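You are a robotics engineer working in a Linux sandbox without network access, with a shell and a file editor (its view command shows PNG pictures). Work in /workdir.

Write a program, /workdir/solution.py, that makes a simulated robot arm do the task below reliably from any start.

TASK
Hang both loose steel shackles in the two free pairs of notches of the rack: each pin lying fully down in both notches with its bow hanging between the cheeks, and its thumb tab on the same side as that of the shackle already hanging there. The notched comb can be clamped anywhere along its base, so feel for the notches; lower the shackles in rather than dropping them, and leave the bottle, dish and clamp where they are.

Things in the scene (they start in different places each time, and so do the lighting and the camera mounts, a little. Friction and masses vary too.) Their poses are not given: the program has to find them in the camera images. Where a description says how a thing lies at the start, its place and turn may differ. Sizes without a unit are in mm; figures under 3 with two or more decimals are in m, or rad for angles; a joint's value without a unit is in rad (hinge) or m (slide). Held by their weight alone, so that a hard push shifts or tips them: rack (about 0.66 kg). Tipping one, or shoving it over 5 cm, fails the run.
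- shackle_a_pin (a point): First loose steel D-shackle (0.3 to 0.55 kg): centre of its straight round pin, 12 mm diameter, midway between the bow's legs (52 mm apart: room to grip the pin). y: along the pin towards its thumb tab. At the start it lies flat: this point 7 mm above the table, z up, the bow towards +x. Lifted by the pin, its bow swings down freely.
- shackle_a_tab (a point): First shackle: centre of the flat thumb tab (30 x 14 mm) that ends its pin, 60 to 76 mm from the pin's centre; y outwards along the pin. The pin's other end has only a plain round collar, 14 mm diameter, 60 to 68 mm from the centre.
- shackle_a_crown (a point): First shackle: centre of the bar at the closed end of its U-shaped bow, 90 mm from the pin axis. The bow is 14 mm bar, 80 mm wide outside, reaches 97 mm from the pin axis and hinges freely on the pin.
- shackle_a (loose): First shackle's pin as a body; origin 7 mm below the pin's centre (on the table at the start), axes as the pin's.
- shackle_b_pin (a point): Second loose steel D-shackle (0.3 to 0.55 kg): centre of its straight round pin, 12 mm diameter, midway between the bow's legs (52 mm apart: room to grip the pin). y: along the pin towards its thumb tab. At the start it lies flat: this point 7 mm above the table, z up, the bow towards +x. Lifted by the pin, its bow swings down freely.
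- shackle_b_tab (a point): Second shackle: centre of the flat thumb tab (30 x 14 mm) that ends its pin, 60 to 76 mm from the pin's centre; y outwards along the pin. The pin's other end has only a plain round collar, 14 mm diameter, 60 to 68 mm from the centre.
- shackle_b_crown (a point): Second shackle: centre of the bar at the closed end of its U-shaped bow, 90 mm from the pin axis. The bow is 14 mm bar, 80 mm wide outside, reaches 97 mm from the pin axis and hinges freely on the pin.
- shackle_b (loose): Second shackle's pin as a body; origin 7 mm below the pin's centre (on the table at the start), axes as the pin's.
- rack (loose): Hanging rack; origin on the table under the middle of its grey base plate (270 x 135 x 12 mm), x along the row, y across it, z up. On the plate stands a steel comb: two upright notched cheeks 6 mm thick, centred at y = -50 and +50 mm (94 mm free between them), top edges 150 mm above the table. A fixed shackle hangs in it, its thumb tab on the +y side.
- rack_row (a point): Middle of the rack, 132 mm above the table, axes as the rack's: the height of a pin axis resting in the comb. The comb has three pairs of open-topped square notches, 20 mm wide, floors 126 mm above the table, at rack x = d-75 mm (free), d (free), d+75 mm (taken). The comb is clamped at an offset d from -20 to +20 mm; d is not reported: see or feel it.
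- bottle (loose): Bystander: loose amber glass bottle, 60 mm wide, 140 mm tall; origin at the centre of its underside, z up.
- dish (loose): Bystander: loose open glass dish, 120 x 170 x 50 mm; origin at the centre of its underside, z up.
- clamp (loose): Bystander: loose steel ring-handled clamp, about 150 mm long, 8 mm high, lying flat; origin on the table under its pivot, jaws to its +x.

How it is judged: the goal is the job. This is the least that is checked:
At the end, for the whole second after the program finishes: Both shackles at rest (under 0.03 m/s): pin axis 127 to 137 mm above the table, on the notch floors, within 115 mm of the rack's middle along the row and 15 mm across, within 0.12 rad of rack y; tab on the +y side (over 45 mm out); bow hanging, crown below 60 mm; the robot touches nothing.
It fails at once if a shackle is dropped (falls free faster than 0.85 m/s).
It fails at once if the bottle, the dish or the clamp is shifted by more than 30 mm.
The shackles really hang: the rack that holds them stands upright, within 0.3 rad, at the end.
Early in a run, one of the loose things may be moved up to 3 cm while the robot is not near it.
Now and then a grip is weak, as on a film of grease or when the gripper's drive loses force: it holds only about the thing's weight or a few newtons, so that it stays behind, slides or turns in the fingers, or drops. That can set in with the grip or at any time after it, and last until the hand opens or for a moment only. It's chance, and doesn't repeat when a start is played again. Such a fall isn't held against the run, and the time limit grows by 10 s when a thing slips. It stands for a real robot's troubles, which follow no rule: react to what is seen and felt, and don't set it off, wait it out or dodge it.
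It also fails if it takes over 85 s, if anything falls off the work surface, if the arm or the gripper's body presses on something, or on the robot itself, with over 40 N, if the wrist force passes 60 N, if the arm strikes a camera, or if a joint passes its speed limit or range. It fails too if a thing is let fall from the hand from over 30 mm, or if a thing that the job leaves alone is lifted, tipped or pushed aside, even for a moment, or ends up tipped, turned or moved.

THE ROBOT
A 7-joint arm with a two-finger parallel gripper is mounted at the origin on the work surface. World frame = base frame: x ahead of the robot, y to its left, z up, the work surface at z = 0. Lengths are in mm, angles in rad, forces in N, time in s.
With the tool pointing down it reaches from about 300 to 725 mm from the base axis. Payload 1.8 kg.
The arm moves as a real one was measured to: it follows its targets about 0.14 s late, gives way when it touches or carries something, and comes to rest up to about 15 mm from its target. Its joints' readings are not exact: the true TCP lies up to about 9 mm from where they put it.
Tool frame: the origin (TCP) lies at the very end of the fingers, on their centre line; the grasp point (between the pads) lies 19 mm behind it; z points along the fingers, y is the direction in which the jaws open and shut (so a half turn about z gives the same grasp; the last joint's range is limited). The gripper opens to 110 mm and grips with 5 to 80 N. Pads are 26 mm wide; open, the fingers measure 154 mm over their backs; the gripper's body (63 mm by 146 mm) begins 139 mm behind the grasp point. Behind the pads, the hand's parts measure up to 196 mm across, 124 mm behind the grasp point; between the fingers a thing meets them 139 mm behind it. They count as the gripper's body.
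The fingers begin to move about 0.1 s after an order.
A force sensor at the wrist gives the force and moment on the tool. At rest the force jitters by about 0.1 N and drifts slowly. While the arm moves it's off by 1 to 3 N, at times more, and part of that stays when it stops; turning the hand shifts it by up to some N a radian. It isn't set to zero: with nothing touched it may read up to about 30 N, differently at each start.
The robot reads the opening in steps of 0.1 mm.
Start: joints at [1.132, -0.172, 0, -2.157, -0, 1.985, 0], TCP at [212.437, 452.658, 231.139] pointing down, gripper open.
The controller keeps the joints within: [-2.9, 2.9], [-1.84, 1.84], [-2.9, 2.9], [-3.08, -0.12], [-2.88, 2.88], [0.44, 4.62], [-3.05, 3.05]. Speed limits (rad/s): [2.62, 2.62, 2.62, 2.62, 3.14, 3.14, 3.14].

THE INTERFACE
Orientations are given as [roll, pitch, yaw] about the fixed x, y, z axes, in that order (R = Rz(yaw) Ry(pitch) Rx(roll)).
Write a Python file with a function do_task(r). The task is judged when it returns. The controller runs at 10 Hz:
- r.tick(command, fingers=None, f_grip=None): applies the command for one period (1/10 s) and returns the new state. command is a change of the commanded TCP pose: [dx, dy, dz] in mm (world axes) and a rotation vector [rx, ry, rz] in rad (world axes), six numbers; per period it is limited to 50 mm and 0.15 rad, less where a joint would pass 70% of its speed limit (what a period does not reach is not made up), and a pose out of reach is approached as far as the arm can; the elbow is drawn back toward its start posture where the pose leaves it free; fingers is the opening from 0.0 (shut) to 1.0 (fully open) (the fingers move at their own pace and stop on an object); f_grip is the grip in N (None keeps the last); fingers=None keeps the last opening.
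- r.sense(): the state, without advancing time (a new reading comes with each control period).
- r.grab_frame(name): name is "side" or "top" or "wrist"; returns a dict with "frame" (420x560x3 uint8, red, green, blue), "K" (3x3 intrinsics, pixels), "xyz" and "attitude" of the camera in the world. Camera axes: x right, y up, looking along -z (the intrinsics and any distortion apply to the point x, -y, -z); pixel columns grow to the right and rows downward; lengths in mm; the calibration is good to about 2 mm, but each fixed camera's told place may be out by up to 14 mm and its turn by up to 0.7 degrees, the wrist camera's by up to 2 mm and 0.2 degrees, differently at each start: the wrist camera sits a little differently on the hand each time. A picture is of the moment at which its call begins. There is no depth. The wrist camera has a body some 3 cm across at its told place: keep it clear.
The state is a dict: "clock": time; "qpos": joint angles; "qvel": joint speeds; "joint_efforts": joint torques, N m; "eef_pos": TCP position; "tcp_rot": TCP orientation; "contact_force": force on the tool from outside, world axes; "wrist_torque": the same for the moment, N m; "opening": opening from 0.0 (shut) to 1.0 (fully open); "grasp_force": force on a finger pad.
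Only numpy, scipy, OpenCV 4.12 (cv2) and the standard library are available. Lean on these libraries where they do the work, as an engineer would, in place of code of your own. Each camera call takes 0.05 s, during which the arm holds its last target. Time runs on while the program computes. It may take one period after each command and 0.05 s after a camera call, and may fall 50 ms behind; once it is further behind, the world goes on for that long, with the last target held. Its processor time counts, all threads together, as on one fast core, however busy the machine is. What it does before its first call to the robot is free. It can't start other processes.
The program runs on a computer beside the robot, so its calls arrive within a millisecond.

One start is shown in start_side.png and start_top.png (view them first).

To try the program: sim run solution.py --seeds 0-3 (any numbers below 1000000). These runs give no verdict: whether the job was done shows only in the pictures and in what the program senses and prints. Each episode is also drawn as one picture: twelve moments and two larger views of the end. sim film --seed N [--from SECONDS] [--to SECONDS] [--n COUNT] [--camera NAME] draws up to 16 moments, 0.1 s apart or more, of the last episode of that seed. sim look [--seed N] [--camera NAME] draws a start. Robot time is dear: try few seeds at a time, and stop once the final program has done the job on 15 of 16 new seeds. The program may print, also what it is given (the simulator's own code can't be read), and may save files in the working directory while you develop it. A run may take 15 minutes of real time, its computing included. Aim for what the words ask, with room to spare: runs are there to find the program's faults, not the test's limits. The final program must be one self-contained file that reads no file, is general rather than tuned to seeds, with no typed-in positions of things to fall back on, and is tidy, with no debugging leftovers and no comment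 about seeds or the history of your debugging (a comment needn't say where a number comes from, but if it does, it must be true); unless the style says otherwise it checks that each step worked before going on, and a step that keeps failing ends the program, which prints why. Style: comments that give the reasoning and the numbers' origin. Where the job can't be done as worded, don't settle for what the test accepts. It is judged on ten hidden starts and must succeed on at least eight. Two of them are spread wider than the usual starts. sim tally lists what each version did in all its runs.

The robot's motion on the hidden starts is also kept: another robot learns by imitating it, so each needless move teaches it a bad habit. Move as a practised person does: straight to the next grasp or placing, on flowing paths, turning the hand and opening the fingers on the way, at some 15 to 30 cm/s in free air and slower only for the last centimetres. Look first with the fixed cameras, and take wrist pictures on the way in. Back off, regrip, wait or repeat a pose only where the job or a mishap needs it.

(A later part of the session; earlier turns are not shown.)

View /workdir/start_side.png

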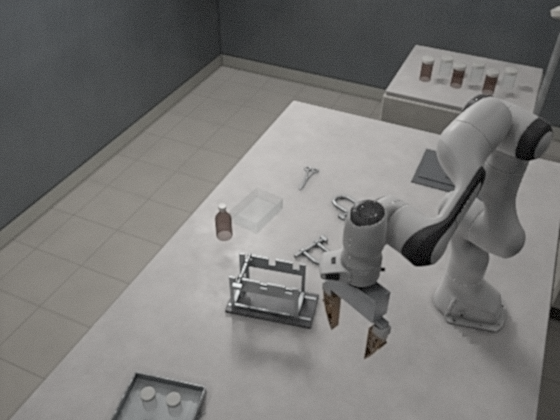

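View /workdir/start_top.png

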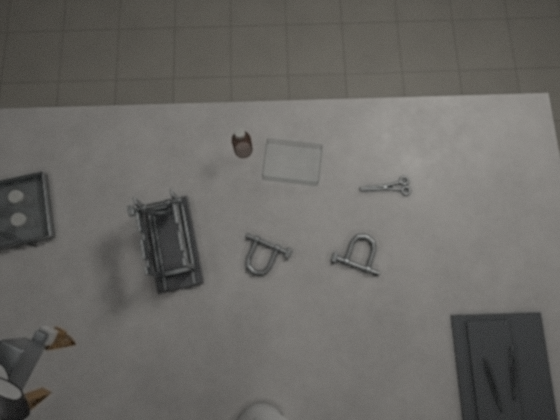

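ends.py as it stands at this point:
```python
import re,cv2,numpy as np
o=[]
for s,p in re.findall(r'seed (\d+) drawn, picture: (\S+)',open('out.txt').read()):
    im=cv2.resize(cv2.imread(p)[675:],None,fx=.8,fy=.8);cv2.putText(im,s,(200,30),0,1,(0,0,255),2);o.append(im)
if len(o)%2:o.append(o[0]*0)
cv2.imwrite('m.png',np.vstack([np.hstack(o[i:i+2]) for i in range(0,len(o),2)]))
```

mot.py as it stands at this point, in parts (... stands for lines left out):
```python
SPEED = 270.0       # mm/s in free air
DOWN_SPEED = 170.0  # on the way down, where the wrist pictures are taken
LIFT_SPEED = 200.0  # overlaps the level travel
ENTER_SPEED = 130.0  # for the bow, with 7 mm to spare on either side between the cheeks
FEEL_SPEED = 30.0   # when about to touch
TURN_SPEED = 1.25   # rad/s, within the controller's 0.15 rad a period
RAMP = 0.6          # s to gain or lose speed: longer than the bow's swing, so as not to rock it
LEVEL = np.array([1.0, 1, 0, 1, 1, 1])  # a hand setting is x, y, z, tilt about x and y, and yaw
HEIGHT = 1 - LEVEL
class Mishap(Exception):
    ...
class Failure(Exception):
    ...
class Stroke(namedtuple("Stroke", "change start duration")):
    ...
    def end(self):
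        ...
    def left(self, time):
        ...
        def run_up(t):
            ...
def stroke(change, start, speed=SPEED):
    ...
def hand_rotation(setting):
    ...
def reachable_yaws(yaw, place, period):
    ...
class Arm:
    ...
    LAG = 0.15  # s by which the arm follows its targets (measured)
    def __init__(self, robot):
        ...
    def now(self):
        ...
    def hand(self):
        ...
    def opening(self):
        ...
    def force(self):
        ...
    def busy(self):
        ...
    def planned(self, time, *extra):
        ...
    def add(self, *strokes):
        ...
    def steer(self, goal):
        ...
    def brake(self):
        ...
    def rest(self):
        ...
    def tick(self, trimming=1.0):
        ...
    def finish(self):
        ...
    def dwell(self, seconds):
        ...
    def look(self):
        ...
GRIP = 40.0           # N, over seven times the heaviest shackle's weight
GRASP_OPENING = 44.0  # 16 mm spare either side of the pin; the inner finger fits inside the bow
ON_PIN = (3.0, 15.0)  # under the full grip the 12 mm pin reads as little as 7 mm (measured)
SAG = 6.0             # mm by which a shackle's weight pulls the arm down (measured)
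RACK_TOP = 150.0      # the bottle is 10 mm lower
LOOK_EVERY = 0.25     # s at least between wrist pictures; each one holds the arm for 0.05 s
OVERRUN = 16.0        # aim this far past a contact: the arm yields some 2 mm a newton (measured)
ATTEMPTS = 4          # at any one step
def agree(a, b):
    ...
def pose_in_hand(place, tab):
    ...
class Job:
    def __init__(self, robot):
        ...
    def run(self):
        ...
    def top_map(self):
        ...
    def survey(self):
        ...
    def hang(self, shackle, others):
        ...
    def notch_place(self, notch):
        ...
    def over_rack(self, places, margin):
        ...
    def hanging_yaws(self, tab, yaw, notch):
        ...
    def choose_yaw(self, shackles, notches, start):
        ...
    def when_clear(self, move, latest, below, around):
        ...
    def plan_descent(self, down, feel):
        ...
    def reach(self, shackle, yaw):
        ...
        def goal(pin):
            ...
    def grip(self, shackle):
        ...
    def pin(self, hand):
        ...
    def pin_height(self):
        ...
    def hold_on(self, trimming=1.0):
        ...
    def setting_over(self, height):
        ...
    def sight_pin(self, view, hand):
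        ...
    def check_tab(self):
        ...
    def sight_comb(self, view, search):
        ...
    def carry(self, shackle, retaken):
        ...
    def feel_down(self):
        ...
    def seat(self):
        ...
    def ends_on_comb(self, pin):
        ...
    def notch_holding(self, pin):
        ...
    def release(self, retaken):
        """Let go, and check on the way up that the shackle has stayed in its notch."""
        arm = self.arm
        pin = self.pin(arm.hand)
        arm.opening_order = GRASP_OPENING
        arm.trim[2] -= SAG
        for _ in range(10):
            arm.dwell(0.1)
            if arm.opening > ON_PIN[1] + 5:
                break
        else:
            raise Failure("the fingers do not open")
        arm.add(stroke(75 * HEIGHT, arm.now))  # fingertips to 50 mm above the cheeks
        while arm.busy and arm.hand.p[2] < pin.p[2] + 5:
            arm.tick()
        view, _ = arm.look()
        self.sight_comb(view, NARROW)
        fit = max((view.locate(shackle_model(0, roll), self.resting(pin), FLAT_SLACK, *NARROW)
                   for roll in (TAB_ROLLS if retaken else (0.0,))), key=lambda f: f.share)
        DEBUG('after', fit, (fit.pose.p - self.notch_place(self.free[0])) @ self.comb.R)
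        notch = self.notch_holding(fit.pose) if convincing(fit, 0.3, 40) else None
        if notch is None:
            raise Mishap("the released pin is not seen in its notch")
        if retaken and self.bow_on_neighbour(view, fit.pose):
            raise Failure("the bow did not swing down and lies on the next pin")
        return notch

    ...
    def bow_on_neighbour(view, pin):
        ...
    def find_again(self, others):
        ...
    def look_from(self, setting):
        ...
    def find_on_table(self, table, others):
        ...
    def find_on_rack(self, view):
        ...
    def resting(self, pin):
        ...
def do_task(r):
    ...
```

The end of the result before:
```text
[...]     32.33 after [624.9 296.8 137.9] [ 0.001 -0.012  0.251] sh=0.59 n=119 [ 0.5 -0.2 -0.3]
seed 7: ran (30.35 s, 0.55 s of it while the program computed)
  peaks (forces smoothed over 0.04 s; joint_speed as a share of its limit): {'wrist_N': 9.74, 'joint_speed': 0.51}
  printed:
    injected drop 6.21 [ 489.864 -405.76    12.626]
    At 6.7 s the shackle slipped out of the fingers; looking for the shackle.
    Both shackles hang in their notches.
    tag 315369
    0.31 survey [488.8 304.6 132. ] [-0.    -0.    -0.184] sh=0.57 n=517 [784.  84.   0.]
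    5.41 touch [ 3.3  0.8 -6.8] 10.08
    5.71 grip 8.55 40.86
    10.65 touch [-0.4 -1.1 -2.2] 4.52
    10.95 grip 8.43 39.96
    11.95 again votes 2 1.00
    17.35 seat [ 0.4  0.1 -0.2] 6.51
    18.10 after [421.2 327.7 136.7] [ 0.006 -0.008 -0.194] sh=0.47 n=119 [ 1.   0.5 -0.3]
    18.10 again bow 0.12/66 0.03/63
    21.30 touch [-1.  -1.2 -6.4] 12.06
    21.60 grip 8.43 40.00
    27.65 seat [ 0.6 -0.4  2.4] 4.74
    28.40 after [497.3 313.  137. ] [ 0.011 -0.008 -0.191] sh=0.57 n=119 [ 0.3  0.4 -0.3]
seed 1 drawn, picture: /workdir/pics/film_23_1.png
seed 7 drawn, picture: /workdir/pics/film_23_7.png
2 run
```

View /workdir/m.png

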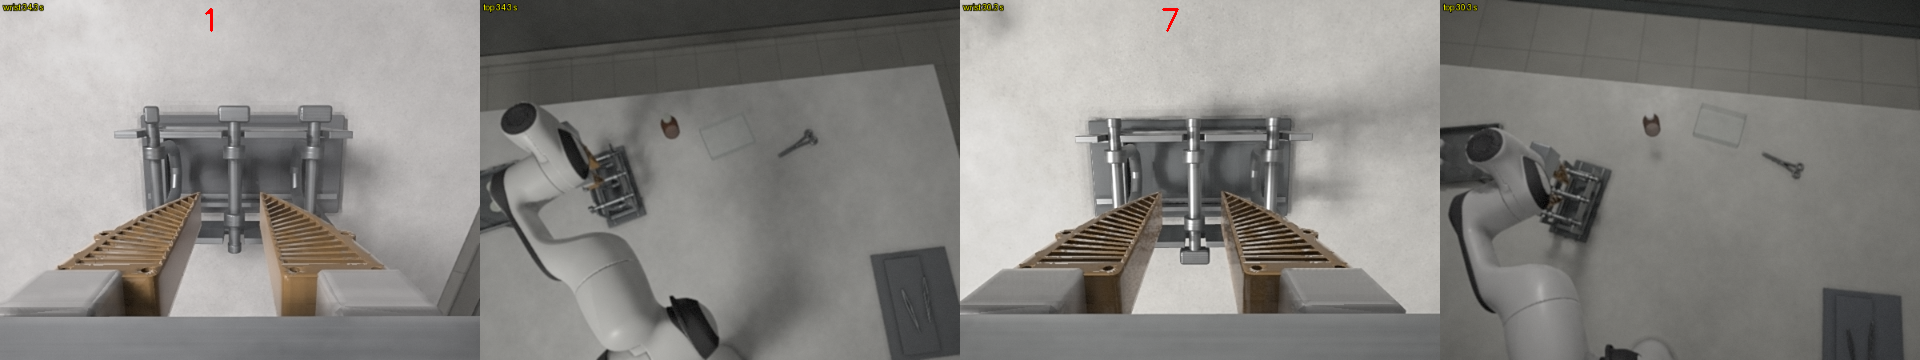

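```bash
cd /workdir; cat vis.py mot.py | grep -vE '^\s*(DEBUG|TRACE)\(' > solution.py; python3 -m py_compile solution.py; python3 -m pyflakes solution.py 2>&1 | head -3; awk 'length>104{print FILENAME": "FNR}' solution.py; wc -l solution.py; sed -n '18,52p' solution.py; sed -n '/^def wrist_view/,/---- planning/p' solution.py; sed -n '/def sight_pin/,/def feel_down/p' solution.py
```

```text
1083 solution.py

cv2.setNumThreads(1)  # the time of all threads is charged, so more of them gain nothing

UP = np.array([0.0, 0.0, 1.0])
PIN_ON_TABLE = 7.0      # height of the pin's axis when the shackle lies flat
PIN_IN_NOTCH = 132.0    # ... and when it lies on the notch floors
NOTCH_DEPTH = 24.0      # cheek tops at 150, floors at 126
BOW_REACH = 97.0        # from the pin's axis to the far side of the crown
FREE_NOTCHES = (0.0, -75.0)  # along the row from the comb's middle, in the order they are filled
FULL_OPENING = 110.0

# How far a fit may plausibly be off its guess in x, y, z and in the turns about them.
FLAT_SLACK = (10, 10, 1, 0.003, 0.003, 0.2)  # where height and tilt are better known than seen
SLACK = (10, 10, 6, 0.01, 0.01, 0.1)        # the wrist camera sees the joints' errors in both
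ASKEW_SLACK = (10, 10, 6, 0.08, 0.08, 0.1)  # a fallen shackle may rest on something
PART_SLACK = (1, 1, 0.3, 0.001, 0.001, 0.01)  # for a part of a thing already fitted
# Reach and turns of a search about a guess. The wide one covers the top camera's error, up to
# some 30 mm, and a thing having been moved by as much again.
WIDE = (60, np.linspace(-0.36, 0.36, 13))
NARROW = (6, (0.0,))

Pose = namedtuple("Pose", "p R")
Fit = namedtuple("Fit", "pose share count")  # share of the `count` visible points found on edges
# The bow lies towards +x (side 1) or -x (-1), or hangs (0); the tab is flat (roll 0) or on edge.
Shackle = namedtuple("Shackle", "pose side roll")
TAB_ROLLS = (0.0, np.pi / 2)


def convincing(fit, share=0.35, count=80):
    return fit.share > share and fit.count > count


def rot_z(angle):
    return Rotation.from_rotvec(angle * UP).as_matrix()

def wrist_view(shot, hand, opening):
    """A wrist picture with the gripper left out; its outline is measured, with a margin."""
    view = View(shot)
    view.clear[372:] = 0  # the gripper's body
    finger = ((-1.5, 1), (4, 1), (36, -72), (39, -125), (-1.5, -125))  # outwards from the pad, z
    carrier = ((0, -116), (70, -116), (70, -150), (0, -150))
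    for side, profile in itertools.product((-1, 1), (finger, carrier)):
        part = np.array([(x, side * (opening / 2 + y), z) for x in (-16, 16) for y, z in profile])
        view.hide(hand.p + part @ hand.R.T)
    return view


# --------------------------------------------------------------------------------------- motion

SPEED = 270.0       # mm/s in free air
DOWN_SPEED = 170.0  # on the way down, where the wrist pictures are taken
LIFT_SPEED = 200.0  # overlaps the level travel
ENTER_SPEED = 130.0  # for the bow, with 7 mm to spare on either side between the cheeks
FEEL_SPEED = 30.0   # when about to touch
TURN_SPEED = 1.25   # rad/s, within the controller's 0.15 rad a period
RAMP = 0.6          # s to gain or lose speed: longer than the bow's swing, so as not to rock it
LEVEL = np.array([1.0, 1, 0, 1, 1, 1])  # a hand setting is x, y, z, tilt about x and y, and yaw
HEIGHT = 1 - LEVEL


class Mishap(Exception):
    """A step did not work; the shackle has to be found and taken again."""


class Failure(Exception):
    """The job cannot go on."""


class Stroke(namedtuple("Stroke", "change start duration")):
    """One smooth change of the hand's setting. Overlapping strokes add up to a flowing path."""

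    @property
    def end(self):
        return self.start + self.duration

    def left(self, time):
        """What is still to come at `time`: cosine ramps either side of a steady speed."""
        ramp = min(RAMP, self.duration / 2)

        def run_up(t):
            early = np.clip(t, 0, ramp)
            return (early - ramp / np.pi * np.sin(np.pi * early / ramp)) / 2 + np.maximum(t - ramp, 0)

        t, span = np.asarray(time) - self.start, self.duration - ramp
        return np.multiply.outer(1 - (run_up(t) - run_up(t - span)) / span, self.change)


def stroke(change, start, speed=SPEED):
    cruise = max(np.linalg.norm(change[:3]) / speed, np.linalg.norm(change[3:]) / TURN_SPEED)
    duration = cruise + RAMP if cruise > RAMP else 2 * np.sqrt(cruise * RAMP)
    return Stroke(change, start, max(duration, 0.3))


def hand_rotation(setting):
    tilt = Rotation.from_rotvec([setting[3], setting[4], 0]).as_matrix()
    return tilt @ rot_z(setting[5]) * [1, -1, -1]


def reachable_yaws(yaw, place, period):
    """The yaws equal to `yaw` up to `period` that the last joint allows above `place`."""
    # Pointing down, joint 7 is about the place's bearing less the yaw; it stops at 3.05.
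    options = wrap(yaw) + period * np.arange(-2, 3)
    return options[np.abs(heading(place) - options) < 3.0]


class Arm:
    """Plays the planned strokes and trims out the arm's standing error."""

    LAG = 0.15  # s by which the arm follows its targets (measured)

    def __init__(self, robot):
        self.robot = robot
        self.state = robot.sense()
        self.goal = np.r_[self.hand.p, 0, 0, heading(self.hand.R[:, 0])]
        self.sent = self.hand
        self.strokes = []
        self.trim = np.zeros(6)   # the summed error
        self.nudge = np.zeros(6)  # a share of the latest error, which damps the trim
        self.opening_order = FULL_OPENING

    @property
    def now(self):
        return self.robot.sense()["clock"]

    @property
    def hand(self):
        return Pose(np.array(self.state["eef_pos"]),
                    Rotation.from_euler("xyz", self.state["tcp_rot"]).as_matrix())

    @property
    def opening(self):
        return self.state["opening"] * FULL_OPENING

    @property
    def force(self):
        return np.array(self.state["contact_force"])

    @property
    def busy(self):
        return any(self.now < s.end + self.LAG for s in self.strokes)

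    def planned(self, time, *extra):
        """The setting that the strokes, and any `extra` ones under trial, give at `time`."""
        return (self.goal + sum(s.change for s in extra)
                - sum(s.left(time) for s in (*self.strokes, *extra)))

    def add(self, *strokes):
        self.strokes += strokes
        self.goal = self.goal + sum(s.change for s in strokes)

    def steer(self, goal):
        """Bend the path under way so that it ends at `goal`."""
        self.add(stroke(goal - self.goal, self.now))

    def brake(self):
        """Drop the plan and run out smoothly."""
        here = self.planned(self.now)
        run_out = self.planned(self.now + 0.1) - here
        self.strokes, self.goal = [], here
        self.add(Stroke(2 * run_out, self.now - 0.2, 0.4))  # the second half of a stroke
        self.goal = here + run_out

    def rest(self):
        """Drop the plan and stay at the height reached, which takes the pressure off a contact."""
        self.goal = self.planned(self.now) * LEVEL + self.hand.p[2] * HEIGHT
        self.strokes = []

    def tick(self, trimming=1.0):
        """One control period. `trimming` is zero for directions in which the hand is held fast."""
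        setting = self.planned(self.now + 0.1) + self.trim + self.nudge
        shift = setting[:3] - self.sent.p
        turn = Rotation.from_matrix(hand_rotation(setting) @ self.sent.R.T).as_rotvec()
        # Keeping within the controller's limits keeps our record of its target true.
        shift *= 45 / max(45, np.linalg.norm(shift))
        turn *= 0.149 / max(0.149, np.linalg.norm(turn))
        self.sent = Pose(self.sent.p + shift, Rotation.from_rotvec(turn).as_matrix() @ self.sent.R)
        self.state = self.robot.tick([*shift, *turn], self.opening_order / FULL_OPENING, GRIP)

        due = self.planned(self.now - self.LAG)
        error = np.r_[due[:3] - self.hand.p,
                      Rotation.from_matrix(hand_rotation(due) @ self.hand.R.T).as_rotvec()]
        # The errors of fast travel pass by themselves; trimming them in would overshoot later.
        pace = (self.planned(self.now) - self.planned(self.now - 0.3)) / 0.3
        pace[[0, 1, 3, 4]] = np.hypot(*pace[:2])
        trust = 1 / (1 + (pace / [80, 80, 80, 80, 80, 0.1]) ** 2)
        limit = np.array([25, 25, 25, 0.06, 0.06, 0.1])  # it rests up to about 15 mm off
        self.trim = np.clip(self.trim + 0.22 * trimming * trust * error, -limit, limit)
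        self.nudge = 0.5 * trust * error  # both gains suit a delay of two periods

    def finish(self):
        while self.busy:
            self.tick()

    def dwell(self, seconds):
        for _ in range(round(seconds * 10)):
            self.tick(trimming=0.0)

    def look(self):
        """A wrist view, and the hand's pose at the moment it was taken."""
        self.state = self.robot.sense()
        return wrist_view(self.robot.grab_frame("wrist"), self.hand, self.opening), self.hand


# -------------------------------------------------------------------------------------- the job

GRIP = 40.0           # N, over seven times the heaviest shackle's weight
GRASP_OPENING = 44.0  # 16 mm spare either side of the pin; the inner finger fits inside the bow
ON_PIN = (3.0, 15.0)  # under the full grip the 12 mm pin reads as little as 7 mm (measured)
SAG = 6.0             # mm by which a shackle's weight pulls the arm down (measured)
RACK_TOP = 150.0      # the bottle is 10 mm lower
LOOK_EVERY = 0.25     # s at least between wrist pictures; each one holds the arm for 0.05 s
OVERRUN = 16.0        # aim this far past a contact: the arm yields some 2 mm a newton (measured)
ATTEMPTS = 4          # at any one step


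def agree(a, b):
    """Whether two sightings are of the same place, given the joints' errors between them."""
    return np.linalg.norm(a.p - b.p) < 5


def pose_in_hand(place, tab):
    """A pin lying along the pads, its tab towards the tool's +x (`tab` 1) or -x (-1)."""
    return Pose(np.array(place), np.array([[0, tab, 0], [tab, 0, 0], [0, 0, -1.0]]))


class Job:
    def __init__(self, robot):
        self.robot = robot
        self.arm = Arm(robot)
        self.home = self.arm.goal
        self.free = list(FREE_NOTCHES)
        self.comb = None    # its pose
        self.bottle = None  # its place
        self.held = None    # the gripped pin's pose in the tool frame
        self.carrying_force = None  # the wrist's reading while the shackle hangs free

    def run(self):
        loose = self.survey()
        while loose:
            shackle, *loose = min(itertools.permutations(loose), key=lambda order: self.choose_yaw(
                order, self.free, self.arm.goal)[0])
            self.free.remove(self.hang(shackle, loose))
        self.arm.finish()

    def top_map(self):
        return TableMap(View(self.robot.grab_frame("top")), FLAT_SLACK)

    def survey(self):
        """Find the rack and the bottle with the fixed cameras, and return the loose shackles."""
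        for _ in range(ATTEMPTS):
            table = self.top_map()
            fit = table.find_comb(View(self.robot.grab_frame("side")))
            loose = table.find_shackles(fit.pose, sides=(1,), rolls=(0.0,))[:2]  # as laid out
            if convincing(fit) and len(loose) == 2:
                self.comb, self.bottle = fit.pose, table.find_bottle()
                return loose
        raise Failure("the top camera does not show the rack and two loose shackles")

    def hang(self, shackle, others):
        """Hang one shackle, taking it again after a mishap. Returns the notch it hangs in."""
        for attempt in range(ATTEMPTS):
            self.held, retaken = None, attempt > 0
            if retaken and shackle.side:
                # After a fall a bow has been seen to stay level while its pin was gripped. In the
                # outer notch it has room to swing down once the pin is let go and can roll.
                self.free.sort()
            try:
                _, yaw = self.choose_yaw([shackle, *others], self.free, self.arm.goal)
                shackle = self.reach(shackle, yaw)
                self.grip(shackle)
                self.carry(shackle, retaken)
                self.seat()
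                return self.release(retaken)
            except Mishap as mishap:
                print(f"At {self.arm.now:.1f} s {mishap}; looking for the shackle.")
                last = self.pin(self.arm.hand) if self.held else shackle.pose
                shackle = self.find_again(others)
                notch = self.notch_holding(shackle.pose)
                if notch is not None:
                    return notch
                # On the table a tab on edge looks like the collar. A falling shackle mostly topples
                # about its pin, so take the tab to point as before until check_tab has seen it.
                (place, axes), side, roll = shackle
                if side and axes[:, 1] @ last.R[:, 1] < 0:
                    shackle = Shackle(Pose(place, axes * [-1, -1, 1]), -side, roll)
        raise Failure(f"a shackle still does not hang after {ATTEMPTS} attempts")

    # ---- planning
    def sight_pin(self, view, hand):
        """Update where the pin sits in the fingers, then blank the shackle out of the view.

        Returns 1 if the tab is seen at the tool's +x end, -1 if the collar is, else 0.
        """
        seen = None if self.over_rack(hand.p, 40) else view.gripped_pin(hand, self.held.p[2])
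        if seen:
            self.held = self.held._replace(p=np.array([*seen[:2], self.held.p[2]]))
        pin = self.pin(hand)
        view.hide(pin.p + PIN_BOX @ pin.R.T)
        view.hide(pin.p + BOW_BOX @ pin.R.T)
        return seen[2] if seen else 0

    def check_tab(self):
        """During the lift, see at which end the tab is: a fall may have turned the shackle."""
        arm, votes = self.arm, 0
        while arm.busy and abs(votes) < 2:
            self.hold_on()
            if arm.hand.p[2] > 60:  # well away from its own shadow
                votes += self.sight_pin(*arm.look())
        if votes:  # otherwise the guess stands
            self.held = pose_in_hand(self.held.p, np.sign(votes))

    def sight_comb(self, view, search):
        """Update the comb's pose; False if this view does not show it well."""
        fit = view.locate(COMB, self.comb, SLACK, *search)
        found = convincing(fit, 0.48, 150)
        if found:
            self.comb = fit.pose
        return found

    def carry(self, shackle, retaken):
        """Lift, swing over the rack and lower the bow between the cheeks, correcting by sight."""
        arm = self.arm
        # From the table the crown must pass 20 mm over the cheeks; on the rack only the pin must.
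        over = RACK_TOP - PIN_IN_NOTCH + 20 + (BOW_REACH if shackle.side else 16)
        feel = OVERRUN + NOTCH_DEPTH + 6  # slow from 6 mm above the notch's mouth
        arm.trim[2] += SAG
        lift = stroke((self.setting_over(over) - arm.goal) * HEIGHT, arm.now, LIFT_SPEED)
        arm.add(lift)
        if retaken and shackle.side:
            self.check_tab()
        # After 0.8 s of lifting the crown has left the table and can sweep nothing along.
        across = stroke((self.setting_over(over) - arm.goal) * LEVEL,
                        max(arm.now, min(lift.start + 0.8, lift.end)))
        across = self.when_clear(across, lift.end, BOW_REACH + 8, 90)
        arm.add(across)
        self.plan_descent(stroke((feel - OVERRUN - over) * HEIGHT, across.end - 0.25, ENTER_SPEED),
                          feel)

        seen, sure = not shackle.side, False  # a shackle found on the rack was seen with it
        next_look, forces = lift.start + 1.1, []  # the first look is for the pin, once off the table
        while arm.now < across.end or (arm.busy and self.pin_height() > NOTCH_DEPTH + 12):
            if arm.now >= next_look:
                view, hand = arm.look()
                next_look = max(arm.now + LOOK_EVERY, across.end - 0.8)  # the rack comes in sight
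                self.sight_pin(view, hand)
                before = self.comb
                if arm.now > across.end - 0.8 and self.sight_comb(view, NARROW if sure else WIDE):
                    seen, sure = True, seen and agree(self.comb, before)
                arm.steer(self.setting_over(-OVERRUN))
                if not seen and arm.now > across.end:
                    raise Failure("the wrist camera does not show the rack where it was")
            self.hold_on()
            if arm.now < across.end:
                forces.append(arm.force)
                self.carrying_force = np.median(forces[-10:], axis=0)
            elif arm.force[2] - self.carrying_force[2] > 7:  # well over its 3 N error in motion
                arm.rest()  # the bow has caught on a cheek

    def feel_down(self):
```

```bash
cd /workdir; python3 - <<'E'
def rep(f,a,b):
    s=open(f).read();assert a in s,a;open(f,'w').write(s.replace(a,b))
rep('vis.py','count=80):\n','count=80):\n    """Measured: right fits put 0.4 to 0.7 of their points on edges, wrong ones about 0.2 to 0.3."""\n')
rep('vis.py',"in the order they are filled","in the usual filling order")
rep('mot.py',"convincing(fit, 0.48, 150)","convincing(fit, 0.48, 150)  # from close by, right fits reach about 0.6 (measured)")
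rep('mot.py',"convincing(fit, 0.3, 40) else None","convincing(fit, 0.3, 40) else None")
rep('mot.py',"        notch = self.notch_holding(fit.pose) if","        # Steel against steel fits poorly, and touch has vouched for the height: be lenient.\n        notch = self.notch_holding(fit.pose) if")
rep('mot.py',"as little as 7 mm","as little as 6 mm")
rep('mot.py','''                # After a fall a bow has been seen to stay level while its pin was gripped. In the
                # outer notch it has room to swing down once the pin is let go and can roll.''','''                # After a fall the bow can stay level for as long as the pin is gripped. In the
                # outer notch it has room to swing down once the pin is let go and can roll.''')
E
cat vis.py mot.py | grep -vE '^\s*(DEBUG|TRACE)\(' > solution.py; sim run solution.py --seeds 100-105 | tee out.txt | grep -v drawn; python3 ends.py
```

View /workdir/m.png

```text
seed 100: ran (25.27 s, 0.22 s of it while the program computed)
  peaks (forces smoothed over 0.04 s; joint_speed as a share of its limit): {'wrist_N': 8.39, 'joint_speed': 0.54}
  printed:
    Both shackles hang in their notches.
seed 101: ran (23.32 s, 0.22 s of it while the program computed)
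  peaks (forces smoothed over 0.04 s; joint_speed as a share of its limit): {'wrist_N': 11.27, 'joint_speed': 0.51}
  printed:
    Both shackles hang in their notches.
seed 102: ran (22.24 s, 0.24 s of it while the program computed)
  peaks (forces smoothed over 0.04 s; joint_speed as a share of its limit): {'wrist_N': 11.58, 'joint_speed': 0.39}
  printed:
    Both shackles hang in their notches.
seed 103: ran (23.36 s, 0.26 s of it while the program computed)
  peaks (forces smoothed over 0.04 s; joint_speed as a share of its limit): {'wrist_N': 8.87, 'joint_speed': 0.46}
  printed:
    Both shackles hang in their notches.
seed 104: ran (23.4 s, 0.25 s of it while the program computed)
  peaks (forces smoothed over 0.04 s; joint_speed as a share of its limit): {'wrist_N': 11.18, 'joint_speed': 0.59}
  printed:
    Both shackles hang in their notches.
seed 105: ran (22.17 s, 0.22 s of it while the program computed)
  peaks (forces smoothed over 0.04 s; joint_speed as a share of its limit): {'wrist_N': 10.31, 'joint_speed': 0.56}
  printed:
    Both shackles hang in their notches.
6 run
```

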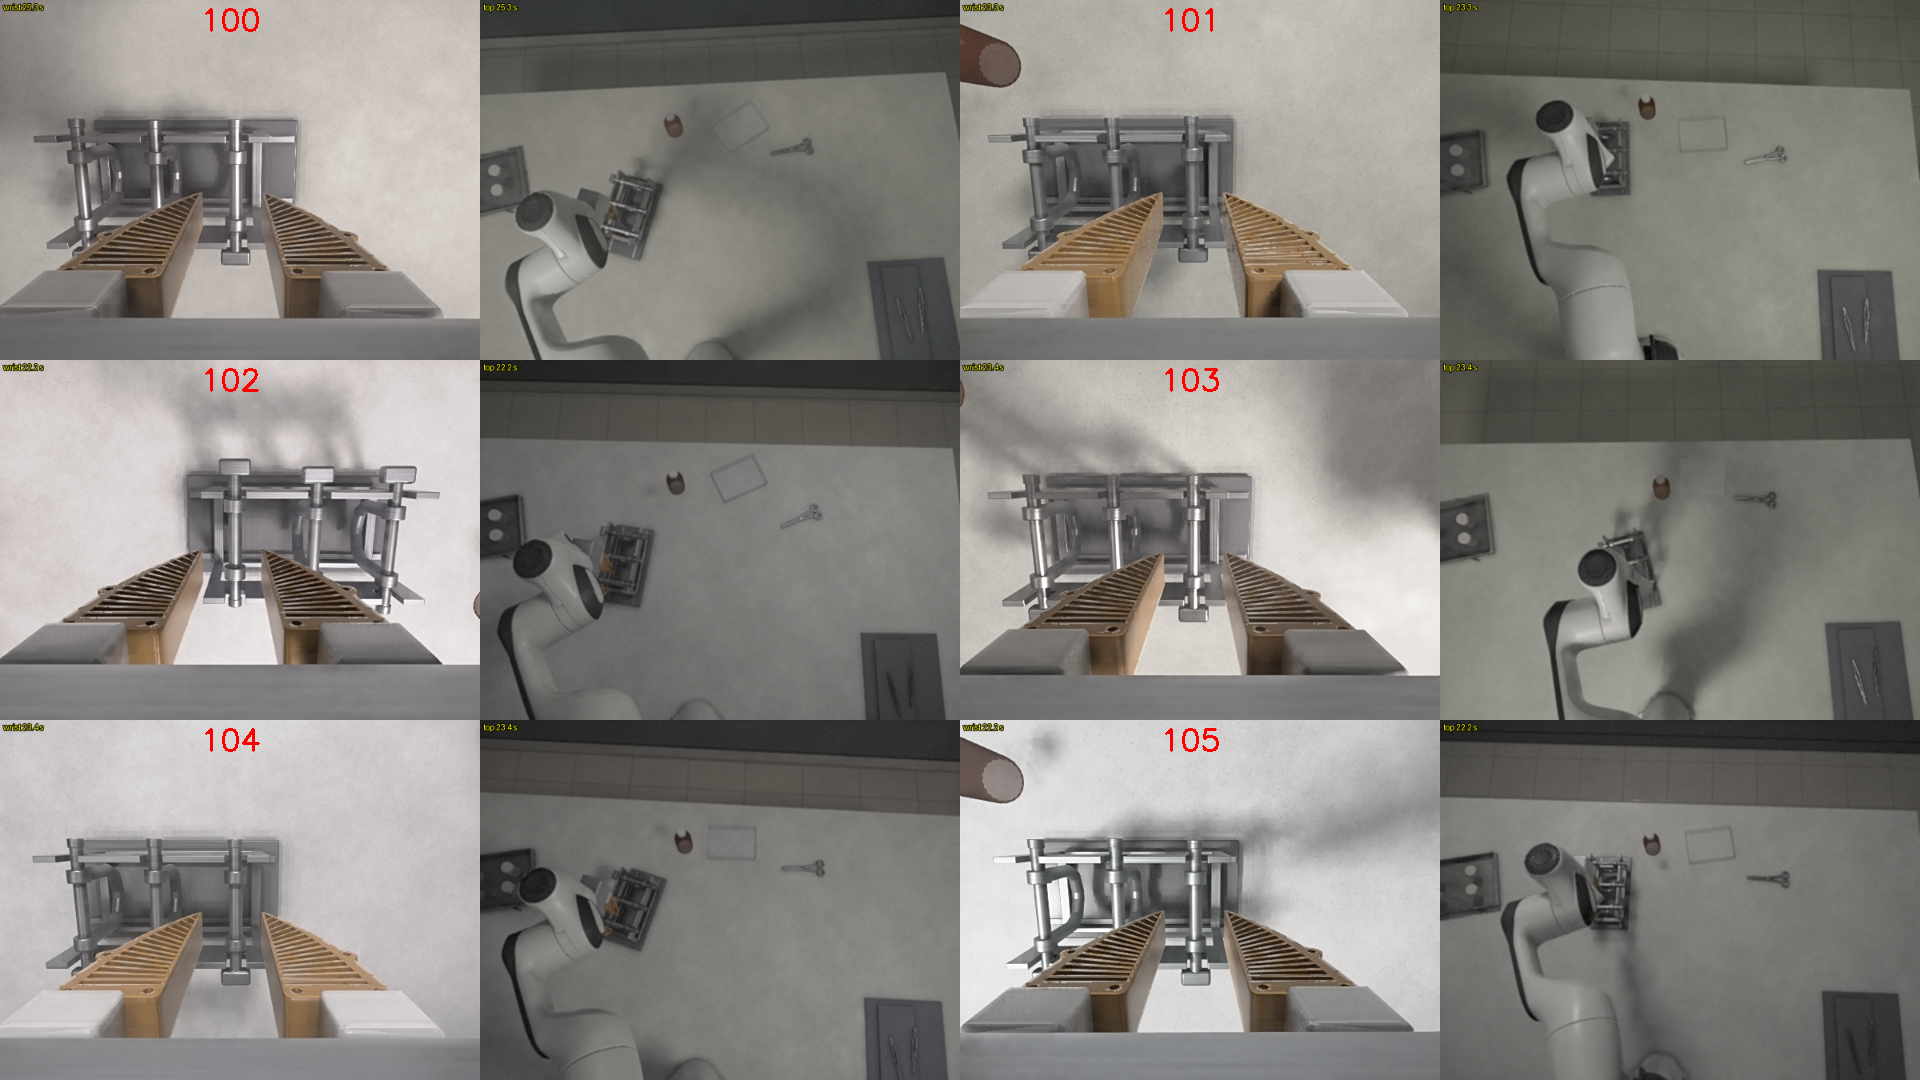

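```bash
cd /workdir; sim run solution.py --seeds 106-110 | tee out.txt | grep -v drawn; python3 ends.py
```

View /workdir/m.png

```text
seed 106: ran (24.57 s, 0.27 s of it while the program computed)
  peaks (forces smoothed over 0.04 s; joint_speed as a share of its limit): {'wrist_N': 12.06, 'joint_speed': 0.46}
  printed:
    Both shackles hang in their notches.
seed 107: ran (23.38 s, 0.23 s of it while the program computed)
  peaks (forces smoothed over 0.04 s; joint_speed as a share of its limit): {'wrist_N': 9.19, 'joint_speed': 0.52}
  printed:
    Both shackles hang in their notches.
seed 108: ran (22.85 s, 0.25 s of it while the program computed)
  peaks (forces smoothed over 0.04 s; joint_speed as a share of its limit): {'wrist_N': 9.98, 'joint_speed': 0.59}
  printed:
    Both shackles hang in their notches.
seed 109: ran (24.43 s, 0.23 s of it while the program computed)
  peaks (forces smoothed over 0.04 s; joint_speed as a share of its limit): {'wrist_N': 10.51, 'joint_speed': 0.52}
  printed:
    Both shackles hang in their notches.
seed 110: ran (23.29 s, 0.19 s of it while the program computed)
  peaks (forces smoothed over 0.04 s; joint_speed as a share of its limit): {'wrist_N': 9.58, 'joint_speed': 0.59}
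  printed:
    Both shackles hang in their notches.
5 run
```

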